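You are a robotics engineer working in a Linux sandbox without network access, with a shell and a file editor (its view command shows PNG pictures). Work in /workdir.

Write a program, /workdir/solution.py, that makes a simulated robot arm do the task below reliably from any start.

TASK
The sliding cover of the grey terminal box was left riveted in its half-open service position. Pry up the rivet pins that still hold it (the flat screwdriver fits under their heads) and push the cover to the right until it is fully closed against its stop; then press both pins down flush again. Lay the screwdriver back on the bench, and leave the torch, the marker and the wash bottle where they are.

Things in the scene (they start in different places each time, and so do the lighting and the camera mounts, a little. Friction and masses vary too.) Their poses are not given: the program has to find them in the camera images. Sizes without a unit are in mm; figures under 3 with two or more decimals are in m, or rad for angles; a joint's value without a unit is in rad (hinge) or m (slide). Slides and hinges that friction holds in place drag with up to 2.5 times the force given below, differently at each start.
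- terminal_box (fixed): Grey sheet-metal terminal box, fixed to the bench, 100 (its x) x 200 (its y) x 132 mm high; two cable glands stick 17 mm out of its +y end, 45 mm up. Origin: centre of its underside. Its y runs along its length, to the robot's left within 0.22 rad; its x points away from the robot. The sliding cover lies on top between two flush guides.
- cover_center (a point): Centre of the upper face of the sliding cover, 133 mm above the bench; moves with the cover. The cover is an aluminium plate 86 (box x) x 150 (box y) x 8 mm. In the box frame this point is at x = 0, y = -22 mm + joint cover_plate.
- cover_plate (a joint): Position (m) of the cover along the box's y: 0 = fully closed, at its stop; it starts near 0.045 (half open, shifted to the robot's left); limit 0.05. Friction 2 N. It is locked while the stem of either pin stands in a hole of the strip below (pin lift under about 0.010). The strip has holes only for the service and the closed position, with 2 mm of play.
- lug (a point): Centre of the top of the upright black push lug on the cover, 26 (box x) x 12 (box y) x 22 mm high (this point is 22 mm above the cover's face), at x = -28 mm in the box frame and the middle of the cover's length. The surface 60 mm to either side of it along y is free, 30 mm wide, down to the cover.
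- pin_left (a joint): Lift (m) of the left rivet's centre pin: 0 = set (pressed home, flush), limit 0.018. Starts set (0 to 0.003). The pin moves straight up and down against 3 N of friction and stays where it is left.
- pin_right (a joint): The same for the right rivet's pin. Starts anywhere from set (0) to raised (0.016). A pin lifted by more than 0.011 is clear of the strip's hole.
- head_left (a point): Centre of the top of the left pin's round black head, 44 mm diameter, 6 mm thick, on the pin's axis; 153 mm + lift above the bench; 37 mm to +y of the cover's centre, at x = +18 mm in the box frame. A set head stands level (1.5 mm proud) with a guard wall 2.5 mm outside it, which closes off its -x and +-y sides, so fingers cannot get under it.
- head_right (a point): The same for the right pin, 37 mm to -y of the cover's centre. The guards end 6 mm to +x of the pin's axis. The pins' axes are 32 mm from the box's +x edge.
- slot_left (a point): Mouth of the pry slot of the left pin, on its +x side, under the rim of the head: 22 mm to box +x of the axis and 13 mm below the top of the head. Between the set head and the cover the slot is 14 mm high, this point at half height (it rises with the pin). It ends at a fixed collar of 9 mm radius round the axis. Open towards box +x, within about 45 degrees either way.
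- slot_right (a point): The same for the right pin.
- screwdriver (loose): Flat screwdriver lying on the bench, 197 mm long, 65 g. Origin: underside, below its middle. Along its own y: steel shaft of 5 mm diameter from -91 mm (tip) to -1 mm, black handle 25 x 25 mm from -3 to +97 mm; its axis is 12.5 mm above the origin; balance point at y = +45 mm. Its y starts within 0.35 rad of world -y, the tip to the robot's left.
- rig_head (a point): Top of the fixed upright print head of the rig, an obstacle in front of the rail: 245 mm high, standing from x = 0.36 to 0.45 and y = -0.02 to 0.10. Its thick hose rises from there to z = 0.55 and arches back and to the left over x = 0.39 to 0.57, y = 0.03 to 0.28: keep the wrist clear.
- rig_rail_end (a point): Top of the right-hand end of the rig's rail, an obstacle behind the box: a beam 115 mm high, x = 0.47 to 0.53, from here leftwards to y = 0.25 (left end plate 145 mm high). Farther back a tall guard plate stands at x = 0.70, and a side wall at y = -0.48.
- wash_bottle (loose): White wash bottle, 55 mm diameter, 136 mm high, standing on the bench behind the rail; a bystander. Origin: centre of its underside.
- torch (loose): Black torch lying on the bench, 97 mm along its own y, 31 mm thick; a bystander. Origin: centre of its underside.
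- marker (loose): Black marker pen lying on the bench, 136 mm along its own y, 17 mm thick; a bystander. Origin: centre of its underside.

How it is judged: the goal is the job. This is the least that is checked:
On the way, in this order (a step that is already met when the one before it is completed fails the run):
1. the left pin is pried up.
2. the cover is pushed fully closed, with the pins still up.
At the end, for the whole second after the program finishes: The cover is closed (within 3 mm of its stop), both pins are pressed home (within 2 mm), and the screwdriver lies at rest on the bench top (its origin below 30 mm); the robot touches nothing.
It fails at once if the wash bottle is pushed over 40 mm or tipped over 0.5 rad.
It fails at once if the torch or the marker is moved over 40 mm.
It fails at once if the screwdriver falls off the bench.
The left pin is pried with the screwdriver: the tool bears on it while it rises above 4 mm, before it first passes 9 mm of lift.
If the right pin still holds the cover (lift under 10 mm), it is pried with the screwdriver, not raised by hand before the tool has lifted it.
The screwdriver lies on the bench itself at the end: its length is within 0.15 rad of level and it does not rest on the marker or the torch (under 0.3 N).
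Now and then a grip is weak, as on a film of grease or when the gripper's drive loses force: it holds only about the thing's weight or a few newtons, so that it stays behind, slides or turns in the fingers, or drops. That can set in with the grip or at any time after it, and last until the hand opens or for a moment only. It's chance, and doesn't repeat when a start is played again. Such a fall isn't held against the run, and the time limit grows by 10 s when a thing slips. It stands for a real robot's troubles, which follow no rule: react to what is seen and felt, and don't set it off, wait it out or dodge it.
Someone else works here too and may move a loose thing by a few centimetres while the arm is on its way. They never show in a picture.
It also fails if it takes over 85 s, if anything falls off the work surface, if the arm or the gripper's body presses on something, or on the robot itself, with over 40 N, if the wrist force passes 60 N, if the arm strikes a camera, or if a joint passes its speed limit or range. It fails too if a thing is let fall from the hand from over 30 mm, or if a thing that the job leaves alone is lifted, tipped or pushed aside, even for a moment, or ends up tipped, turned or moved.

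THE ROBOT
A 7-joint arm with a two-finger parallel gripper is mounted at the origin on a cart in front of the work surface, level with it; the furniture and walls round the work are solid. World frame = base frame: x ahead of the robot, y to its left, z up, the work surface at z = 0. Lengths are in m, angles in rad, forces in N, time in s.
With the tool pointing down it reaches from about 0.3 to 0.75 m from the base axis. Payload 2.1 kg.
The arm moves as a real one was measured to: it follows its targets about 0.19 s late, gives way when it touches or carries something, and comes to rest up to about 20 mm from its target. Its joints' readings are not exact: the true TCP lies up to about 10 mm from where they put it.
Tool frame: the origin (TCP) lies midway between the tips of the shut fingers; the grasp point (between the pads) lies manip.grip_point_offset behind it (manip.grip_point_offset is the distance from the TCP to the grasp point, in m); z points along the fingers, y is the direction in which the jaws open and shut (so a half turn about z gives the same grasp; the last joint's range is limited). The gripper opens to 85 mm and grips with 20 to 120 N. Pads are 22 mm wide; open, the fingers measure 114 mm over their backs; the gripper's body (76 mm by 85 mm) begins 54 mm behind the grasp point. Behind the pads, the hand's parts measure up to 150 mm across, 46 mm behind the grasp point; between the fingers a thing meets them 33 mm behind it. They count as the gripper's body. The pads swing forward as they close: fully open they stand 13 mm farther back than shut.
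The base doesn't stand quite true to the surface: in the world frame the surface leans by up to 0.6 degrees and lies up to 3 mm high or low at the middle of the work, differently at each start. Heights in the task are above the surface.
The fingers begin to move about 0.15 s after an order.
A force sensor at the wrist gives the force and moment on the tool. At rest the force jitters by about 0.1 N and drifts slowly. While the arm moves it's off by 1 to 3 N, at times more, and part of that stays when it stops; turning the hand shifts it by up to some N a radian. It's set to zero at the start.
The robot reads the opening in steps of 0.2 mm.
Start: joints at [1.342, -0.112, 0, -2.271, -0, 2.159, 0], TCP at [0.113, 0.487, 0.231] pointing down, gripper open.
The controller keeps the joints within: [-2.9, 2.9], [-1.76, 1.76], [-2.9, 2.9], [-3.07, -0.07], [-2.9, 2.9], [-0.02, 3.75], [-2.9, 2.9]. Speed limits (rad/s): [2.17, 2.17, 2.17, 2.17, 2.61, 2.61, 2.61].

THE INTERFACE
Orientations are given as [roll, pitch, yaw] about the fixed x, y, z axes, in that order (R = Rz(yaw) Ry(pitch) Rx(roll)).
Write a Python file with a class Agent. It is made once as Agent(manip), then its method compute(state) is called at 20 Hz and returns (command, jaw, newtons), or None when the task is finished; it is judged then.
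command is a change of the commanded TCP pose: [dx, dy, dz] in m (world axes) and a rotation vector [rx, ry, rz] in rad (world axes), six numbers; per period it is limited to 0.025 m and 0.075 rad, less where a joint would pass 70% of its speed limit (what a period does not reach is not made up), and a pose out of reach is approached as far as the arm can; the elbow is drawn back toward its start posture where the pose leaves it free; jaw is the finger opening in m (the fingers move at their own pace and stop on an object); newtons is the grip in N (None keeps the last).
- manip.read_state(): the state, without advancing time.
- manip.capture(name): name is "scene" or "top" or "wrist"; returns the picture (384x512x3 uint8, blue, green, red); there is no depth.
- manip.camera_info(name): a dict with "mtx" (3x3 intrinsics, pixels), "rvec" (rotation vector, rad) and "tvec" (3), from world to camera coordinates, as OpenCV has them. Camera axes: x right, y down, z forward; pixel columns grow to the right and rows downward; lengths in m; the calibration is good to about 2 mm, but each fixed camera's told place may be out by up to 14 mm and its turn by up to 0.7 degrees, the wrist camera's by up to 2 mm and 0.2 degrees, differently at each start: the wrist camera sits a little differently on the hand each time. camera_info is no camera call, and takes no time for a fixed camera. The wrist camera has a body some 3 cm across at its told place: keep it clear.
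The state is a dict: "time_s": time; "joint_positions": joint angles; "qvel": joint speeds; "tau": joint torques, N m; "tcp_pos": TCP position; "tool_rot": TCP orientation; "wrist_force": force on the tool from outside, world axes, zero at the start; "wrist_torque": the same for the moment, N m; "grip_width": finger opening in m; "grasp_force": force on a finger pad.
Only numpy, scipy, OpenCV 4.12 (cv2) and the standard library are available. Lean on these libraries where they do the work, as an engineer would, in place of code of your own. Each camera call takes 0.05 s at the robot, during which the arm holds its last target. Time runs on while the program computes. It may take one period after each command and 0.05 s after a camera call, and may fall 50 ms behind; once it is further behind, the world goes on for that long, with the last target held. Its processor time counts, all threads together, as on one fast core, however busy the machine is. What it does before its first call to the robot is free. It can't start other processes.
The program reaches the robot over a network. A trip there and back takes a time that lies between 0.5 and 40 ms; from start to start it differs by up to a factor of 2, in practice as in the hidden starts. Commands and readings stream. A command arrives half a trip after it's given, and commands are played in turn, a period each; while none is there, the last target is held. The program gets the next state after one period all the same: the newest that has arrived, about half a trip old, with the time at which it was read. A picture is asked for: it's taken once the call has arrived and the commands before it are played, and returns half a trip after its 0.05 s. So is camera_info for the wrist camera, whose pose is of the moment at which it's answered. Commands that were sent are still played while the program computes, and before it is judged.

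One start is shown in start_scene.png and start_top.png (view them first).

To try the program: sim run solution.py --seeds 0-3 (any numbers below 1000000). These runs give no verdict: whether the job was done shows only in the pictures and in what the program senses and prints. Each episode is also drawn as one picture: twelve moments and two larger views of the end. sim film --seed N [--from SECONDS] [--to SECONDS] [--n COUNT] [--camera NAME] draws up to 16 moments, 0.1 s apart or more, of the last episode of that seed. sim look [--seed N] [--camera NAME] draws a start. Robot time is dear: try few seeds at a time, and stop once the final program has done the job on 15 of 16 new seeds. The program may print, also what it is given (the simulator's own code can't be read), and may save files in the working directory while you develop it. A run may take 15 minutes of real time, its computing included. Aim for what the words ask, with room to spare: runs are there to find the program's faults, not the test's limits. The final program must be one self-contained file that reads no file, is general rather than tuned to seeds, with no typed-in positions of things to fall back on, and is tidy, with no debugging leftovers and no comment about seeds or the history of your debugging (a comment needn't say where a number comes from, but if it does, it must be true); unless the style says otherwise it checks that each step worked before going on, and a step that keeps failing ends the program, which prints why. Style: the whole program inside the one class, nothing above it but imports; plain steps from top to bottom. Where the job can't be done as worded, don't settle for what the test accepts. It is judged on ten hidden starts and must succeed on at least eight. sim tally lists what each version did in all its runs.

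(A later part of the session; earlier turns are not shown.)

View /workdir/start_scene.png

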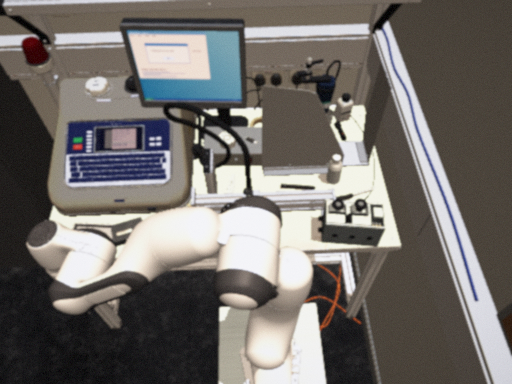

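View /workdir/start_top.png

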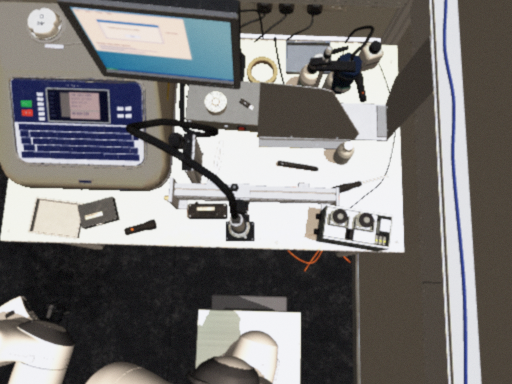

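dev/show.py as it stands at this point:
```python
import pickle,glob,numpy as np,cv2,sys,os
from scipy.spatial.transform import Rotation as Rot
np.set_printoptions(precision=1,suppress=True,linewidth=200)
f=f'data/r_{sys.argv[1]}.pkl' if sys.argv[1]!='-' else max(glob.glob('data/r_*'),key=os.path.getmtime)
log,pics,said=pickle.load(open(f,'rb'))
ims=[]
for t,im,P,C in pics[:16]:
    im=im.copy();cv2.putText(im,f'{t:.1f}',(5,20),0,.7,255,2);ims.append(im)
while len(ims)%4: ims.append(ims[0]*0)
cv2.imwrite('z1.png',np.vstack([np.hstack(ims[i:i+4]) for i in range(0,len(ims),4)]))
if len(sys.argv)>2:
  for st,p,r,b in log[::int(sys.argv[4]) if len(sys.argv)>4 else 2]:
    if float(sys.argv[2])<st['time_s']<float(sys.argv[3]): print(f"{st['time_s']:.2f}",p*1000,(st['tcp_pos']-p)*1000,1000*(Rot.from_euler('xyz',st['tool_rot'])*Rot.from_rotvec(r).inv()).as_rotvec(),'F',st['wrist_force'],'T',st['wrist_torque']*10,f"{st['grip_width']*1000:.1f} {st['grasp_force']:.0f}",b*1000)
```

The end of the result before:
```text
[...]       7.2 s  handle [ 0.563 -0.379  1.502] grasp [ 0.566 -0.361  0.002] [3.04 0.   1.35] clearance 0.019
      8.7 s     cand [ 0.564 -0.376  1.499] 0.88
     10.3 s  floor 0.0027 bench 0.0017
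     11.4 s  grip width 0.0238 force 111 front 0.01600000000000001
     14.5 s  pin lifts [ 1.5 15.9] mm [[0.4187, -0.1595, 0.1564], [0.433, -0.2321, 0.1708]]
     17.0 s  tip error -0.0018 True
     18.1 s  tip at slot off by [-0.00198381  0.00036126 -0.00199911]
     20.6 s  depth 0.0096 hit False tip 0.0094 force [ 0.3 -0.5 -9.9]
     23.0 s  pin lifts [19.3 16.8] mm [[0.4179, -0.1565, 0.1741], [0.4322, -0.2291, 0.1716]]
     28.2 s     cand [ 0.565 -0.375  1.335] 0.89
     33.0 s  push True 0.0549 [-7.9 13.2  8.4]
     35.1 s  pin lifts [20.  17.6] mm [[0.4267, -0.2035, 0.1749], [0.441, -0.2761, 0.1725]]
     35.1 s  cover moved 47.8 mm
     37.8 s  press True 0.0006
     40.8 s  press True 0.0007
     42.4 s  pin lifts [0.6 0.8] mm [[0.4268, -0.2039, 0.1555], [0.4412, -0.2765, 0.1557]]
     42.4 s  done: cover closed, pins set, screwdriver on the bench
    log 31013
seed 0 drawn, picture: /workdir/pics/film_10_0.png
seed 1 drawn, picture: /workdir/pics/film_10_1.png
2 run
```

View /workdir/pics/film_10_0.png

```bash
cd /workdir; python3 dev/show.py 31013 25 34 2;  python3 dev/show.py 42133 20.5 24 2
```

View /workdir/z1.png

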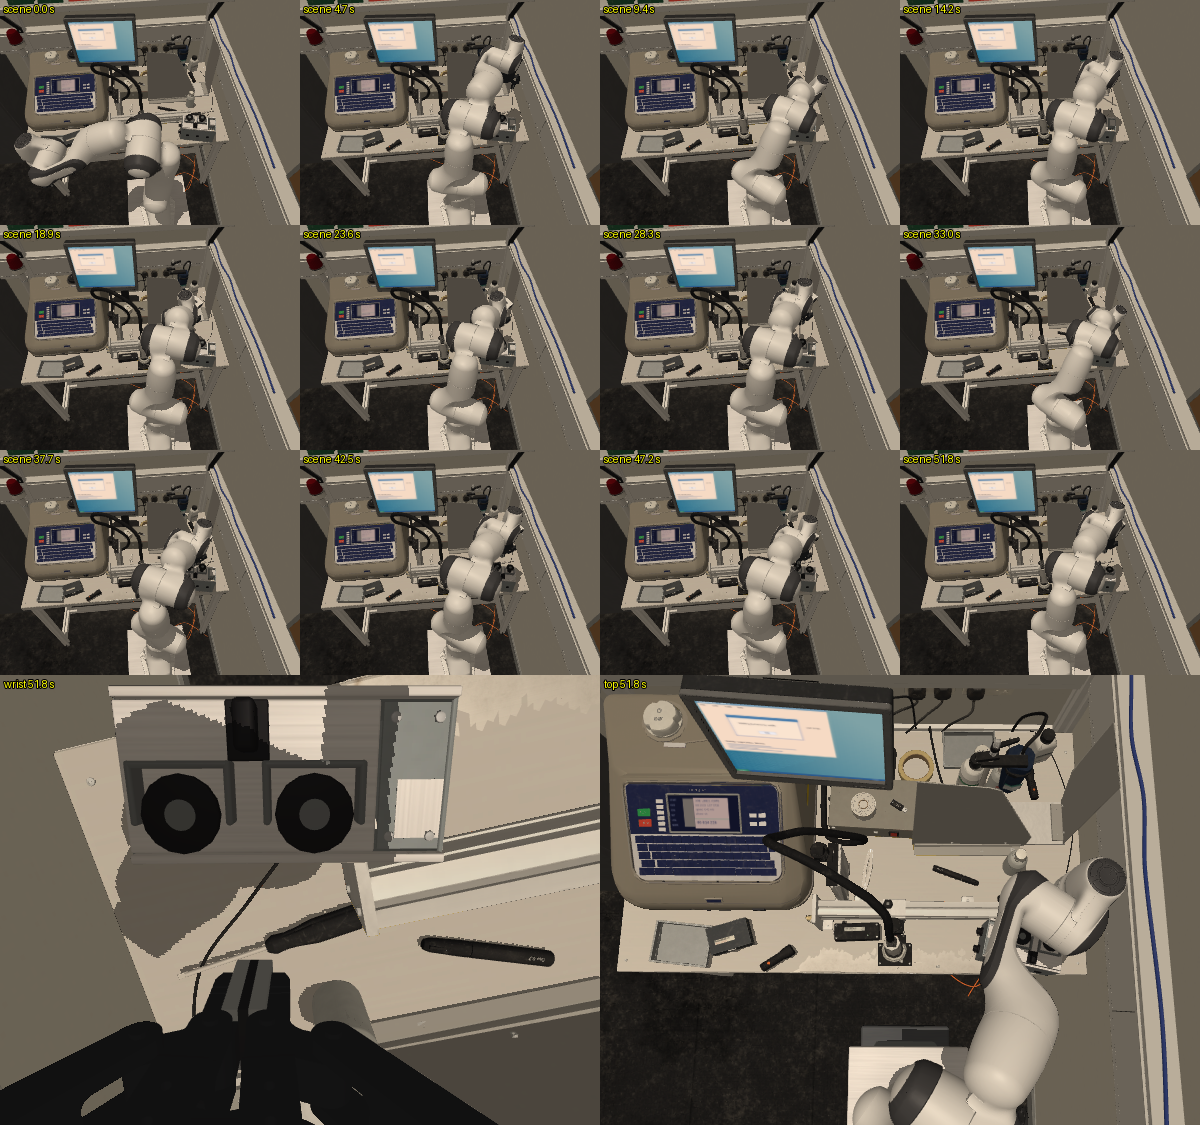

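```text
25.01 [ 565.9 -357.3  117.6] [-1.2  2.4 57.5] [3.6 4.5 0.1] F [ 0.8 -0.2 -0.1] T [-0.4  2.1 -0. ] 22.7 119 [ 0.9  0.4  4.8 -4.3 -7.5  0.6]
25.11 [ 565.9 -357.3   94.9] [-1.6  2.3 58.8] [3.7 4.7 0.5] F [0.5 0.2 0.4] T [-0.5  2.2  0. ] 22.7 119 [ 0.9  0.4  4.8 -4.3 -7.5  0.6]
25.21 [ 565.9 -357.3   73.3] [-2.3  2.1 56.9] [4.1 5.3 0.6] F [ 0.3  0.2 -0.4] T [-0.6  2.2  0.1] 22.7 119 [ 0.9  0.4  4.8 -4.3 -7.5  0.6]
25.31 [ 565.9 -357.3   53.8] [-2.9  2.3 52.4] [4.3 6.2 0.8] F [ 0.2 -0.1 -0.6] T [-0.6  2.2  0. ] 22.7 119 [ 0.9  0.4  4.8 -4.3 -7.5  0.6]
25.41 [ 565.9 -357.3   37.6] [-3.5  2.6 45.6] [4.6 7.  0.9] F [ 0.4 -0.  -0.7] T [-0.5  2.2 -0. ] 22.7 119 [ 0.9  0.4  4.8 -4.3 -7.5  0.6]
25.51 [ 565.9 -357.3   25.7] [-3.8  3.  36.4] [4.8 8.1 0.9] F [ 0.3  0.3 -2. ] T [-0.5  2.3  0.1] 22.7 119 [ 0.9  0.4  4.8 -4.3 -7.5  0.6]
25.61 [ 565.9 -357.3   19.3] [-4.2  3.2 24.6] [4.6 9.  0.6] F [ 0.4  0.1 -1.4] T [-0.6  2.  -0.1] 22.7 119 [ 0.9  0.4  4.8 -4.3 -7.5  0.6]
25.71 [ 565.9 -357.3   17.2] [-4.9  3.5 12. ] [ 4.7 10.1 -0.2] F [ 0.5 -0.3 -1.8] T [-0.6  2.2 -0. ] 22.7 119 [ 0.9  0.4  4.8 -4.3 -7.5  0.6]
25.81 [ 565.9 -357.3   14.7] [-5.3  3.5  4.5] [ 4.9 11.2 -0.9] F [-0.3  0.6 -1.9] T [-0.6  2.3  0. ] 22.7 119 [ 1.2  0.1  5.  -4.7 -8.4  0.7]
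25.91 [ 565.9 -357.3   12.2] [-5.   3.2  2.1] [ 5.2 11.4 -1.3] F [ 0.   0.6 -1.6] T [-0.6  2.2  0. ] 22.7 119 [ 1.4 -0.1  5.3 -5.1 -9.3  0.8]
26.01 [ 565.9 -357.3    9.7] [-4.2  2.9  3.2] [ 5.6  9.7 -1.5] F [ 0.4 -0.  -0.8] T [-0.6  2.1 -0. ] 22.7 119 [  1.7  -0.3   5.5  -5.5 -10.2   0.9]
26.11 [ 565.9 -357.3    7.2] [-3.5  2.6  5.4] [ 5.5  7.6 -1.8] F [ 0.3 -0.1 -0.9] T [-0.6  2.1  0. ] 22.7 119 [  1.9  -0.5   5.6  -6.  -10.8   1. ]
26.21 [ 565.9 -357.3    4.7] [-3.2  2.2  7.2] [ 4.7  6.3 -2.3] F [ 0.4  0.6 -0.8] T [-0.6  2.1  0. ] 22.7 119 [  2.1  -0.7   5.6  -6.4 -11.3   1.2]
26.31 [ 565.9 -357.3    2.2] [-3.   2.   8.1] [ 3.9  5.5 -2.4] F [ 0.7  0.  -0.8] T [-0.6  2.2 -0.1] 22.7 119 [  2.4  -0.9   5.4  -6.7 -11.8   1.4]
26.41 [ 565.9 -357.3   -0.3] [-3.   1.9  8.2] [ 3.3  5.  -2.5] F [-0.2 -0.3 -1. ] T [-0.6  2.2  0. ] 22.7 119 [  2.6  -1.    5.3  -7.  -12.2   1.6]
26.51 [ 565.9 -357.3   -1.6] [-2.1  1.7  8.4] [ 2.4  3.1 -2.5] F [-0.3  0.4  0.9] T [-0.4  2.8 -0. ] 22.7 120 [  2.8  -1.2   5.1  -7.2 -12.5   1.8]
26.61 [ 565.9 -357.3    6.7] [-1.4  1.4  0. ] [ 2.3  1.3 -2.7] F [-0.6  0.8  3.4] T [ 0.6  4.  -0.1] 22.7 120 [ 1.   0.3  4.8 -4.4 -7.6  0.7]
26.71 [ 565.9 -357.3    6.7] [-1.   1.1  0. ] [ 2.   0.1 -2.9] F [-0.6  0.7  3.7] T [ 0.6  3.5 -0. ] 22.7 120 [ 1.1  0.2  4.8 -4.6 -7.6  0.9]
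26.81 [ 565.9 -357.3    6.7] [-0.8  1.   0.2] [ 1.8 -0.2 -2.9] F [-0.6  0.3 -0.1] T [0.4 3.7 0.3] 26.2 0 [ 1.1  0.2  4.8 -4.7 -7.6  1.2]
26.91 [ 565.9 -357.3    6.7] [-0.7  1.   0.2] [ 1.8 -0.2 -2.9] F [ 0.1 -0.   0.3] T [-0.3  2.  -0. ] 41.0 0 [ 1.2  0.1  4.8 -4.9 -7.6  1.4]
27.01 [ 565.9 -357.3    6.7] [-0.7  1.   0.2] [ 1.8 -0.2 -2.9] F [0.1 0.1 0.1] T [-0.3  2.1  0. ] 46.1 0 [ 1.3 -0.   4.8 -5.  -7.6  1.6]
27.11 [ 565.9 -357.3    7.8] [-0.7  1.  -0.9] [ 1.8 -0.2 -2.8] F [ 0.1 -0.1  0.2] T [-0.3  2.1 -0.1] 46.1 0 [ 1.3 -0.1  4.8 -5.1 -7.5  1.9]
27.21 [ 565.9 -357.3   15.9] [-0.8  1.  -9. ] [ 1.6 -0.1 -2.5] F [ 0.2 -0.1 -0. ] T [-0.2  2.  -0.1] 46.1 0 [ 1.4 -0.2  4.8 -5.3 -7.5  2.1]
27.31 [ 565.9 -357.3   30.4] [ -0.9   0.9 -23.3] [ 1.1  0.5 -1.5] F [ 0.1 -0.  -0.5] T [-0.3  2.   0. ] 46.1 0 [ 1.4 -0.2  4.8 -5.3 -7.5  2.1]
27.41 [ 565.9 -357.3   49.6] [ -1.    1.  -40.1] [1.2 2.2 0.4] F [ 0.   0.5 -0.9] T [-0.2  2.1 -0. ] 46.1 0 [ 1.4 -0.2  4.8 -5.3 -7.5  2.1]
27.51 [ 565.9 -357.3   71.7] [ -0.7   1.1 -54.3] [2.2 3.7 2.4] F [ 0.1  0.1 -0.8] T [-0.3  2.1 -0. ] 46.1 0 [ 1.4 -0.2  4.8 -5.3 -7.5  2.1]
27.61 [ 565.9 -357.3   95.2] [  0.1   1.2 -62.7] [3.5 4.4 5. ] F [ 0.5  0.7 -0.5] T [-0.4  2.   0. ] 46.1 0 [ 1.4 -0.2  4.8 -5.3 -7.5  2.1]
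27.71 [ 565.9 -357.3  118.2] [  0.8   1.4 -64.6] [4.5 4.5 6.8] F [ 0.1  0.3 -0.3] T [-0.5  1.9  0.1] 46.1 0 [ 1.4 -0.2  4.8 -5.3 -7.5  2.1]
27.81 [ 565.9 -357.3  139.1] [  0.9   2.  -60.5] [5.1 4.2 7.6] F [-0.8 -0.2  0. ] T [-0.4  1.9  0. ] 46.1 0 [ 1.4 -0.2  4.8 -5.3 -7.5  2.1]
27.91 [ 565.9 -357.3  156.2] [  0.5   2.9 -51.7] [5.6 3.5 8.1] F [-0.3  0.1 -0. ] T [-0.3  1.9 -0. ] 46.1 0 [ 1.4 -0.2  4.8 -5.3 -7.5  2.1]
28.01 [ 565.9 -357.3  167.7] [  0.3   3.6 -38.5] [6.  2.6 8.4] F [ 0.4 -0.   0.8] T [-0.1  2.2  0. ] 46.1 0 [ 1.4 -0.2  4.8 -5.3 -7.5  2.1]
28.11 [ 565.9 -357.3  171.9] [  1.2   3.1 -21.1] [6.  0.6 8.4] F [0.7 0.7 1.1] T [-0.3  1.8  0. ] 46.1 0 [ 1.4 -0.2  4.8 -5.3 -7.5  2.1]
28.37 [ 565.9 -357.3  176. ] [2.8 0.8 0.2] [ -1.3 -11.1   6.5] F [ 0.5 -0.2  0.9] T [-0.4  1.9 -0.1] 46.1 0 [ 1.4 -0.2  4.8 -5.3 -7.5  2.1]
28.47 [ 565.9 -357.3  186. ] [ 2.6  0.8 -9.9] [ -1.6 -10.4   6.4] F [ 0.2 -0.  -0. ] T [-0.1  2.4 -0. ] 46.1 0 [ 1.4 -0.2  4.8 -5.3 -7.5  2.1]
28.57 [ 565.9 -357.3  197.8] [  1.4   1.5 -21.8] [ 1.6 -4.8  6.8] F [-0.1  0.1 -0.8] T [-0.1  2.4  0. ] 35.1 0 [ 1.4 -0.2  4.8 -5.3 -7.5  2.1]
28.67 [ 565.9 -357.3  207.7] [  0.7   2.  -28.5] [5.3 1.5 7.5] F [ 0.1 -0.  -1.2] T [-0.4  2.2  0.1] 20.3 0 [ 1.4 -0.2  4.8 -5.3 -7.5  2.1]
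28.77 [ 565.9 -357.3  211.9] [  1.3   1.9 -24.2] [6.9 3.7 7.9] F [0.6 0.4 0.1] T [-0.4  2.  -0. ] 5.3 0 [ 1.4 -0.2  4.8 -5.3 -7.5  2.1]
28.87 [ 562.8 -354.4  211.7] [  5.   -1.2 -12.5] [ 5.9  1.8 26.1] F [0.6 0.1 0.6] T [-0.5  1.8 -0.1] 0.0 0 [ 1.3 -0.2  4.9 -5.5 -7.7  1.7]
28.97 [ 554.3 -346.3  211.3] [13.9 -9.6 -2.3] [-0.9 -7.4 75.1] F [-0.   0.2  1. ] T [-0.1  2.2  0.1] 0.0 0 [ 1.2 -0.3  5.  -5.8 -7.7  1.4]
29.07 [ 541.3 -334.   210.6] [ 26.4 -22.1   3.2] [ -9.6 -16.4 137.7] F [1.  0.2 0.9] T [-0.7  1.3  0. ] 0.0 0 [ 1.2 -0.3  5.  -5.8 -7.7  1.4]
29.17 [ 524.7 -318.3  209.8] [ 37.7 -34.8   3.4] [-10.8 -16.8 197.5] F [ 0.5 -0.2  0.4] T [-1.1  1.4  0.1] 0.0 0 [ 1.2 -0.3  5.  -5.8 -7.7  1.4]
29.27 [ 505.5 -300.1  208.8] [ 47.5 -45.3   1.4] [ -7.8 -13.  248.3] F [ 0.4 -0.9 -0.7] T [-1.2  1.6 -0. ] 0.0 0 [ 1.2 -0.3  5.  -5.8 -7.7  1.4]
29.37 [ 484.7 -280.4  207.7] [ 56.8 -52.7   0.1] [ -7.1 -11.3 287.1] F [ 0.6  0.3 -0.3] T [-1.2  1.3  0.1] 0.0 0 [ 1.2 -0.3  5.  -5.8 -7.7  1.4]
29.47 [ 463.1 -260.   206.6] [ 63.7 -56.4  -0. ] [ -7.5  -9.8 312.5] F [ 0.7  0.5 -0.1] T [-0.7  1.   0.1] 0.0 0 [ 1.2 -0.3  5.  -5.8 -7.7  1.4]
29.57 [ 441.8 -239.8  205.5] [ 67.1 -57.2   1. ] [ -7.8  -8.  323.7] F [ 1.5 -0.2 -0.7] T [-0.5  0.9  0. ] 0.0 0 [ 1.2 -0.3  5.  -5.8 -7.7  1.4]
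29.67 [ 421.6 -220.7  204.5] [ 66.3 -55.7   2.6] [ -7.   -6.1 319.9] F [ 1.7  0.3 -0.1] T [-0.2  0.9  0. ] 0.0 0 [ 1.2 -0.3  5.  -5.8 -7.7  1.4]
29.77 [ 403.6 -203.6  203.5] [ 62.  -51.9   3.9] [ -4.4  -4.7 301.8] F [-1.   0.2  0.1] T [-0.3  1.3 -0.1] 0.0 0 [ 1.2 -0.3  5.  -5.8 -7.7  1.4]
29.87 [ 388.7 -189.5  202.8] [ 54.9 -45.    4.8] [ -1.6  -2.8 270.5] F [0.2 1.  1.4] T [-0.1  1.4 -0. ] 0.0 0 [ 1.2 -0.3  5.  -5.8 -7.7  1.4]
29.97 [ 377.8 -179.2  202.2] [ 45.5 -36.    5.2] [ -2.8   0.2 226.2] F [0.  1.1 0.5] T [0.3 1.3 0.1] 0.0 0 [ 1.2 -0.3  5.  -5.8 -7.7  1.4]
30.07 [ 371.9 -173.6  201.9] [ 33.3 -25.3   5. ] [ -4.7   2.6 166.3] F [-0.4  1.6  0.3] T [ 0.7  1.4 -0. ] 0.0 0 [ 1.2 -0.3  5.  -5.8 -7.7  1.4]
30.17 [ 371.1 -172.9  200.7] [ 19.  -13.6   5.6] [-2.6  2.2 94.6] F [-1.1  0.9 -0.7] T [ 0.7  1.7 -0.1] 0.0 0 [ 1.2 -0.3  5.  -5.8 -7.7  1.4]
30.27 [ 371.1 -172.9  192.8] [ 7.9 -5.9 13.3] [-2.4  0.8 44.5] F [-0.8  0.6 -0.1] T [ 0.7  1.9 -0.1] 0.0 0 [ 1.  -0.1  4.8 -5.8 -8.   0.5]
30.37 [ 371.1 -172.9  180.1] [ 1.  -2.5 25.8] [-3.3 -0.2 21.1] F [-0.8  0.7  0.8] T [0.4 2.3 0. ] 0.0 0 [ 1.  -0.1  4.8 -5.8 -8.   0.5]
30.47 [ 371.1 -172.9  165.7] [-0.9 -1.7 36.2] [-4.6 -2.8 11.3] F [-0.4  0.3  0.7] T [0.2 1.6 0.1] 0.0 0 [ 1.  -0.1  4.8 -5.8 -8.   0.5]
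30.57 [ 371.1 -172.9  152.9] [-1.3 -1.7 40.1] [-6.3 -6.9  7.2] F [0.1 0.  0.5] T [0.1 1.2 0. ] 0.0 0 [ 1.  -0.1  4.8 -5.8 -8.   0.5]
30.67 [ 371.1 -172.9  145. ] [-1.6 -1.7 35.1] [-6.8 -9.1  5.5] F [-0.8  0.8  0.5] T [0.  1.3 0.1] 0.0 0 [ 1.  -0.1  4.8 -5.8 -8.   0.5]
30.77 [ 371.1 -172.9  143.9] [-2.1 -1.3 21.7] [-5.4 -8.1  4.8] F [-1.8  0.3 -0.3] T [-0.   1.3  0.1] 0.0 0 [ 1.  -0.1  4.8 -5.8 -8.   0.5]
30.87 [ 371.1 -172.9  143.9] [-2.5 -0.8  9.4] [-2.3 -4.   4.6] F [-1.3 -0.2 -1.1] T [ 0.1  1.6 -0. ] 0.0 0 [ 1.2  0.   4.5 -5.5 -7.5  0.1]
30.97 [ 371.5 -174.8  143.9] [-2.6  1.5  2.6] [1.  1.1 4.6] F [ 0.1 -0.1 -0.9] T [-0.2  0.9 -0.1] 0.0 0 [ 1.4  0.1  4.3 -5.5 -7.5 -0.3]
31.07 [ 372.3 -178.8  143.9] [-3.3  5.7 -0. ] [2.5 3.4 4.3] F [-0.3  0.3 -0.5] T [0.  0.9 0.1] 0.0 0 [ 1.5  0.1  4.3 -5.7 -7.8 -0.6]
31.17 [ 373.1 -182.7  143.9] [-3.8  9.   0.2] [2.4 2.5 3. ] F [-0.6  0.5 -0.2] T [0.3 1.1 0.1] 0.0 0 [ 1.7  0.1  4.3 -5.9 -8.  -0.9]
31.27 [ 373.8 -186.6  143.9] [-3.6 10.5  1.6] [ 1.6 -1.  -1.1] F [-0.2  0.3  0.3] T [0.  1.1 0.1] 0.0 0 [ 1.8  0.1  4.2 -6.  -8.  -0.9]
31.37 [ 374.6 -190.5  143.9] [-3.5 11.1  2.9] [ 0.6 -4.2 -3.5] F [-0.3  3.2 -0.1] T [9.  1.8 0.1] -0.0 2 [ 2.   0.   4.  -6.1 -7.7 -0.7]
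31.47 [ 375.4 -194.4  143.9] [-3.8 13.2  2.7] [ 1.7 -4.3 -3.2] F [-3.1  3.1  2.8] T [ 7.1  8.2 -0.1] -0.0 2 [ 2.1 -0.2  3.7 -6.2 -7.4 -0.4]
31.57 [ 376.2 -198.4  143.9] [-4.2 14.8  2.8] [ 2.2 -4.8 -3.2] F [-2.2  3.2  1.4] T [7.4 4.8 0.1] -0.0 2 [ 2.3 -0.4  3.5 -6.4 -7.  -0.1]
31.67 [ 376.9 -202.3  143.9] [-4.4 15.8  2.8] [ 2.6 -5.1 -2.6] F [-2.4  3.1  1.4] T [ 7.   6.8 -0. ] -0.0 2 [ 2.5 -0.7  3.3 -6.6 -6.6  0.1]
31.77 [ 377.7 -206.2  143.9] [-4.5 16.1  2.7] [ 2.6 -5.2 -2.3] F [-2.9  2.8  2. ] T [ 6.8  8.1 -0.2] -0.0 2 [ 2.7 -0.9  3.1 -6.8 -6.2  0.3]
31.87 [ 378.5 -210.1  143.9] [-4.5 16.   2.7] [ 2.3 -5.4 -2.2] F [-3.3  2.9  2.8] T [ 6.7  8.3 -0.2] -0.0 2 [ 2.9 -1.2  2.9 -7.  -5.8  0.5]
31.97 [ 379.3 -214.1  143.9] [-4.5 15.6  2.7] [ 1.8 -5.5 -2.2] F [-3.5  3.2  2.8] T [ 6.6  8.8 -0.1] -0.0 2 [ 3.1 -1.4  2.6 -7.2 -5.3  0.6]
32.07 [ 380.  -218.   143.9] [-4.5 15.1  2.7] [ 1.2 -5.5 -2.3] F [-3.4  2.7  2.5] T [ 6.5  9.  -0.2] -0.0 2 [ 3.3 -1.6  2.4 -7.3 -4.9  0.8]
32.17 [ 380.8 -221.9  143.9] [-4.3 14.7  2.5] [ 0.8 -5.5 -2.3] F [-3.5  2.9  2.8] T [ 6.5  8.9 -0.1] -0.0 2 [ 3.5 -1.9  2.2 -7.3 -4.5  1. ]
32.27 [ 381.6 -225.8  143.9] [-4.1 14.5  2.3] [ 0.5 -5.4 -2.1] F [-3.7  2.6  3. ] T [ 6.4  8.9 -0.2] -0.0 2 [ 3.7 -2.1  2.  -7.4 -4.   1.2]
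32.37 [ 382.4 -229.8  143.9] [-3.8 14.3  2. ] [ 0.4 -5.2 -1.9] F [-3.1  3.1  2.4] T [ 6.5  8.4 -0.1] -0.0 2 [ 3.8 -2.4  1.9 -7.4 -3.6  1.3]
32.47 [ 383.1 -233.7  143.9] [-3.6 14.3  1.7] [ 0.6 -4.5 -1.6] F [-3.2  2.7  2.8] T [ 6.5  8.1 -0.1] -0.0 2 [ 4.  -2.6  1.7 -7.5 -3.2  1.5]
32.57 [ 383.9 -237.6  143.9] [-3.6 14.3  1.6] [ 1.6 -2.4 -1.3] F [-3.2  2.7  2.4] T [ 6.5  8.5 -0.2] -0.0 2 [ 4.1 -2.8  1.6 -7.6 -3.   1.6]
32.67 [ 384.7 -241.5  143.9] [-4.  14.8  1.5] [ 3.3  0.5 -0.8] F [-2.6 12.5  8.8] T [35.3  5.   0.1] -0.0 7 [ 4.3 -3.1  1.5 -7.8 -3.   1.7]
32.77 [ 385.5 -245.5  143.9] [-4.6 18.8  1.6] [5.9 4.9 1.5] F [-7.5 10.   8.6] T [24.6 19.1 -0.5] -0.0 5 [ 4.5 -3.3  1.3 -8.2 -3.3  1.6]
32.87 [ 386.2 -249.4  143.9] [-5.4 22.6  1.7] [6.1 5.4 3.1] F [-7.4 11.4  7.6] T [28.9 19.7 -0.5] -0.0 6 [ 4.7 -3.6  1.2 -8.7 -3.7  1.4]
32.97 [ 387.  -253.3  143.9] [-6.1 26.5  1.7] [6.5 5.9 5.1] F [-7.9 13.2  8.3] T [33.9 20.3 -0.6] -0.0 7 [ 4.9 -3.8  1.1 -9.2 -4.2  1. ]
33.07 [ 380.5 -222.9  144.7] [ 0.3 -4.1  0.9] [7.9 8.3 7.2] F [-8.7 15.2  9. ] T [39.3 21.9 -0.6] -0.0 8 [ 1.3  0.1  4.3 -6.1 -8.1 -0.6]
33.17 [ 379.3 -219.1  145.6] [ 1.4 -7.6 -0. ] [ 9.5 11.1  8.8] F [-7.8 10.8  8.3] T [28.3 20.3 -0.7] -0.0 6 [ 1.4  0.1  4.1 -6.8 -9.  -1.3]
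33.27 [ 379.3 -219.1  149.8] [ 1.6 -5.7 -4.2] [6.9 7.9 7.3] F [ 0.2 -0.3  0.1] T [-0.8  0.8  0. ] -0.0 0 [ 1.5 -0.   4.  -7.5 -9.7 -1.9]
33.37 [ 379.3 -219.1  160.5] [  1.5  -2.4 -14.6] [3.8 4.4 5.3] F [-0.1  0.3 -0.3] T [-0.1  0.1 -0. ] 0.0 0 [ 1.5  0.   4.  -7.7 -9.9 -2.2]
33.47 [ 379.3 -219.1  174.9] [  1.6  -1.4 -26.4] [1.6 1.3 4.3] F [-0.1  0.6 -0.3] T [-0.1  0.5  0.1] 0.0 0 [ 1.5  0.   4.  -7.7 -9.9 -2.2]
33.57 [ 379.3 -219.1  190. ] [  1.1  -1.1 -35.9] [1.2 0.5 4.1] F [-1.1  0.5 -1. ] T [-0.3  1.2 -0. ] 0.0 0 [ 1.5  0.   4.  -7.7 -9.9 -2.2]
33.67 [ 379.3 -219.1  202.9] [  0.6  -0.8 -38.3] [2.2 2.2 4.1] F [-0.4  1.  -0.8] T [-0.   1.1  0.1] 0.0 0 [ 1.5  0.   4.  -7.7 -9.9 -2.2]
33.77 [ 379.3 -219.1  210.8] [  0.9  -1.  -31.4] [2.2 2.1 4.1] F [ 0.5  0.1 -1. ] T [-0.3  1.1  0.1] 0.0 0 [ 1.5  0.   4.  -7.7 -9.9 -2.2]
33.87 [ 380.4 -219.   212.1] [  0.2  -1.2 -16.9] [ 0.8 -0.5  4.1] F [-0.2  0.2  0.5] T [-0.1  0.9 -0. ] 0.0 0 [ 1.5  0.   4.  -7.7 -9.9 -2.2]
33.97 [ 388.  -218.5  213.9] [-7.4 -1.8 -5.7] [-1.7 -5.   4. ] F [ 0.  -0.3  0.8] T [-0.1  1.1  0. ] 0.0 0 [ 1.4  0.1  4.  -7.6 -9.6 -2.5]
20.52 [ 556.6 -273.2  153.6] [ 0.5 -0.4 -6.2] [ 0.5  1.5 -2.3] F [ 0.6 -0.8 -0.8] T [ 5.1  5.7 -0.1] 23.5 113 [ 1.2  0.1  6.2 -7.5 -8.4 -1.5]
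20.62 [ 556.6 -273.2  156.6] [ 0.4 -0.3 -8. ] [-0.1 -0.  -2.3] F [ 0.9 -0.7 -1.1] T [5.2 5.8 0. ] 23.5 113 [ 1.2  0.2  6.3 -7.5 -8.4 -1.3]
20.72 [ 556.6 -273.2  159.6] [ 1.  -0.6 -8.9] [-1.4 -3.2 -2.3] F [ 0.7 -0.7 -0.9] T [5.2 5.5 0. ] 23.5 113 [ 1.1  0.2  6.4 -7.4 -8.2 -1.1]
20.82 [ 556.6 -273.2  162.6] [ 1.3 -0.9 -9.2] [-2.8 -5.7 -2.7] F [ 0.2 -0.9 -0.7] T [ 5.1  5.8 -0.1] 23.5 113 [ 1.   0.3  6.5 -7.2 -7.8 -0.9]
20.92 [ 556.6 -273.2  165.6] [ 1.1 -1.  -9.5] [-3.4 -6.3 -4.3] F [ 0.5 -0.5 -3.6] T [ 7.4  3.6 -0. ] 23.3 113 [ 0.9  0.4  6.6 -7.  -7.3 -0.6]
21.02 [ 556.6 -273.2  168.6] [  1.   -0.5 -11.3] [-2.2 -6.4 -5.4] F [ 1.3 -0.7 -4.3] T [6.2 1.9 0.6] 23.3 113 [ 0.9  0.4  6.9 -6.8 -6.8 -0.1]
21.12 [ 556.6 -273.2  171.6] [  1.   -0.3 -13.8] [-1.1 -6.4 -5.3] F [ 1.7 -0.8 -5.3] T [6.7 0.8 0.6] 23.3 113 [ 0.8  0.4  7.1 -6.6 -6.3  0.3]
21.22 [ 556.6 -273.2  174.6] [  0.9  -0.1 -16. ] [ 0.4 -5.9 -5.8] F [ 2.2 -0.8 -6. ] T [ 7.6 -0.3  0.6] 23.3 113 [ 0.7  0.4  7.4 -6.6 -5.8  0.7]
21.32 [ 556.6 -273.2  177.6] [  0.9   0.1 -17.8] [ 1.4 -4.6 -5.8] F [ 1.5 -0.3 -7. ] T [ 7.5 -0.1  0.7] 23.3 113 [ 0.6  0.4  7.6 -6.7 -5.4  1.2]
21.42 [ 556.6 -273.2  180.6] [  0.9  -0.  -18.7] [ 2.  -3.3 -6. ] F [ 2.1 -0.3 -6.7] T [ 7.8 -0.1  0.6] 23.3 113 [ 0.5  0.4  7.8 -6.9 -5.1  1.7]
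21.52 [ 556.6 -273.2  183.6] [  0.9  -0.1 -18.9] [ 2.1 -2.3 -6.1] F [ 1.8 -0.7 -7.2] T [ 7.9 -0.1  0.5] 23.3 113 [ 0.5  0.4  8.1 -7.1 -4.9  2.2]
21.62 [ 556.6 -273.2  186.6] [  0.9  -0.1 -18.6] [ 2.  -1.8 -6. ] F [ 1.8 -0.7 -7. ] T [ 7.8 -0.2  0.5] 23.3 113 [ 0.4  0.5  8.3 -7.2 -4.8  2.6]
21.72 [ 556.6 -273.2  189.6] [  0.9  -0.1 -18.1] [ 1.6 -1.7 -5.6] F [ 1.9 -0.8 -6.8] T [ 7.7 -0.3  0.5] 23.3 113 [ 0.3  0.5  8.6 -7.4 -4.6  3.1]
21.82 [ 556.6 -273.2  192.6] [  0.8  -0.1 -17.6] [ 1.3 -1.7 -5.2] F [ 2.1 -0.1 -7.4] T [9.7 0.1 0.2] 23.3 113 [ 0.3  0.5  8.8 -7.5 -4.5  3.5]
21.92 [ 556.6 -273.2  194.4] [  0.7   0.8 -17.4] [ 3.1 -1.5 -6. ] F [ 2.4 -1.  -9.4] T [ 8.4 -3.2  0.9] 23.3 113 [ 0.2  0.4  9.  -7.7 -4.4  4. ]
22.02 [ 556.6 -273.2  194.4] [  0.7   1.1 -16.8] [ 4.  -1.  -5.2] F [  2.5  -0.9 -11. ] T [ 8.8 -3.8  1.1] 23.3 113 [ 0.2  0.3  9.3 -8.  -4.3  4.4]
22.12 [ 557.3 -273.3  173.6] [-0.1  1.4  4.3] [ 5.   0.  -5.2] F [  2.6  -1.  -11.4] T [ 9.3 -4.1  1. ] 23.3 113 [ 1.4 -0.1  6.1 -7.8 -8.1 -1.4]
22.22 [ 558.4 -273.6  167.1] [-1.2  1.7 10.6] [ 5.3  0.7 -5.1] F [ 3.3 -1.5 -9.9] T [ 7.3 -6.3  1.5] 23.3 113 [ 1.3 -0.2  6.1 -8.2 -8.1 -1. ]
22.32 [ 558.6 -273.6  165.8] [-0.9  1.4  8.1] [ 1.5 -0.7 -0.6] F [ 1.9 -1.6 -4. ] T [3.1 1.  1.1] 23.3 115 [ 1.3 -0.3  6.3 -8.5 -8.1 -0.9]
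22.42 [ 559.8 -273.9  165.8] [-2.1  0.9  3.2] [-2.1  0.7  0.3] F [ 0.3 -0.7 -1.3] T [ 5.1  6.  -0.1] 23.3 116 [ 1.2 -0.3  6.4 -8.4 -8.1 -0.9]
22.52 [ 567.4 -275.6  165.8] [-10.    2.7   1.2] [-1.6  3.3  0.9] F [ 0.1 -0.5 -1. ] T [ 5.2  6.2 -0.2] 23.3 116 [ 1.3 -0.4  6.4 -8.2 -8.3 -0.9]
22.62 [ 576.6 -277.6  165.8] [-19.    4.6   1.3] [-1.8  2.9  0.9] F [ 0.  -0.7 -0.7] T [ 5.3  6.  -0.1] 23.3 116 [ 1.3 -0.4  6.4 -8.2 -8.3 -0.9]
22.72 [ 581.  -278.6  165.8] [-21.1   4.8   2.3] [-3.1  0.2  1.3] F [-0.  -0.8 -1. ] T [ 5.4  6.6 -0.3] 23.3 116 [ 1.3 -0.4  6.4 -8.2 -8.3 -0.9]
22.82 [ 580.4 -281.   165.4] [-14.6   5.5   4.3] [-5.8 -3.8  2.6] F [ 0.2 -0.1 -0.5] T [ 5.3  6.1 -0. ] 23.3 116 [ 1.4 -0.4  6.2 -8.  -8.2 -1.1]
22.92 [ 578.8 -287.6  164.1] [-6.  10.1  6.1] [-7.5 -6.6  3.1] F [ 0.6 -0.7  0.1] T [5.2 5.2 0.1] 23.3 116 [ 1.7 -0.5  6.  -7.4 -7.7 -1.3]
23.02 [ 576.4 -297.2  162.2] [ 1.  17.7  6.9] [-7.2 -8.8  1.3] F [ 0.4 -0.6 -0.3] T [ 5.   5.3 -0. ] 23.3 116 [ 1.7 -0.5  6.  -7.4 -7.7 -1.3]
23.12 [ 573.6 -308.5  160. ] [ 5.5 26.9  6.9] [-5.  -7.8 -0.2] F [ 0.6  0.1 -0.6] T [5.9 5.4 0.2] 23.3 116 [ 1.7 -0.5  6.  -7.4 -7.7 -1.3]
23.22 [ 570.6 -320.5  157.7] [ 7.3 33.1  7.1] [-2.8 -4.6 -0.7] F [ 0.7  0.2 -0.3] T [6.  5.3 0.3] 23.3 116 [ 1.7 -0.5  6.  -7.4 -7.7 -1.3]
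23.32 [ 567.8 -331.8  155.5] [ 6.9 34.5  7.5] [-1.4 -1.2 -1.7] F [ 0.8 -0.2 -0.7] T [5.7 5.6 0.1] 23.3 116 [ 1.7 -0.5  6.  -7.4 -7.7 -1.3]
23.42 [ 565.4 -341.3  153.7] [ 5.5 31.4  7.7] [-1.3 -0.4 -2.7] F [ 0.6 -0.3 -0.2] T [ 5.2  5.5 -0.1] 23.3 116 [ 1.7 -0.5  6.  -7.4 -7.7 -1.3]
23.52 [ 563.7 -347.9  152.4] [ 3.3 25.   7. ] [-1.6 -0.3 -3.7] F [ 0.4 -0.4 -0.6] T [ 4.7  5.7 -0.2] 23.3 116 [ 1.7 -0.5  6.  -7.4 -7.7 -1.3]
23.62 [ 563.1 -350.4  151.9] [ 0.7 15.9  5.2] [-1.5 -0.2 -4.4] F [ 0.1 -1.1 -0.9] T [ 4.5  6.1 -0.3] 23.3 116 [ 1.7 -0.5  6.  -7.4 -7.7 -1.3]
23.72 [ 563.1 -350.4  151.9] [-1.4  7.3  3.1] [-0.8 -0.  -4.6] F [ 0.1 -1.4 -0.5] T [ 4.4  5.9 -0.3] 23.3 116 [ 1.9 -0.7  5.8 -7.3 -7.7 -0.9]
23.82 [ 563.1 -350.4  151.9] [-2.5  2.3  1.3] [-0.1  1.3 -4.7] F [ 0.7 -1.4 -1. ] T [ 4.3  6.  -0.3] 23.3 116 [ 2.1 -0.8  5.7 -7.3 -7.8 -0.6]
23.92 [ 563.1 -350.4  151.9] [-2.2  0.8  0.5] [-0.1  2.  -4.5] F [ 0.5 -0.9 -1. ] T [ 5.   5.7 -0. ] 23.3 116 [ 2.3 -0.9  5.6 -7.3 -7.9 -0.2]
```

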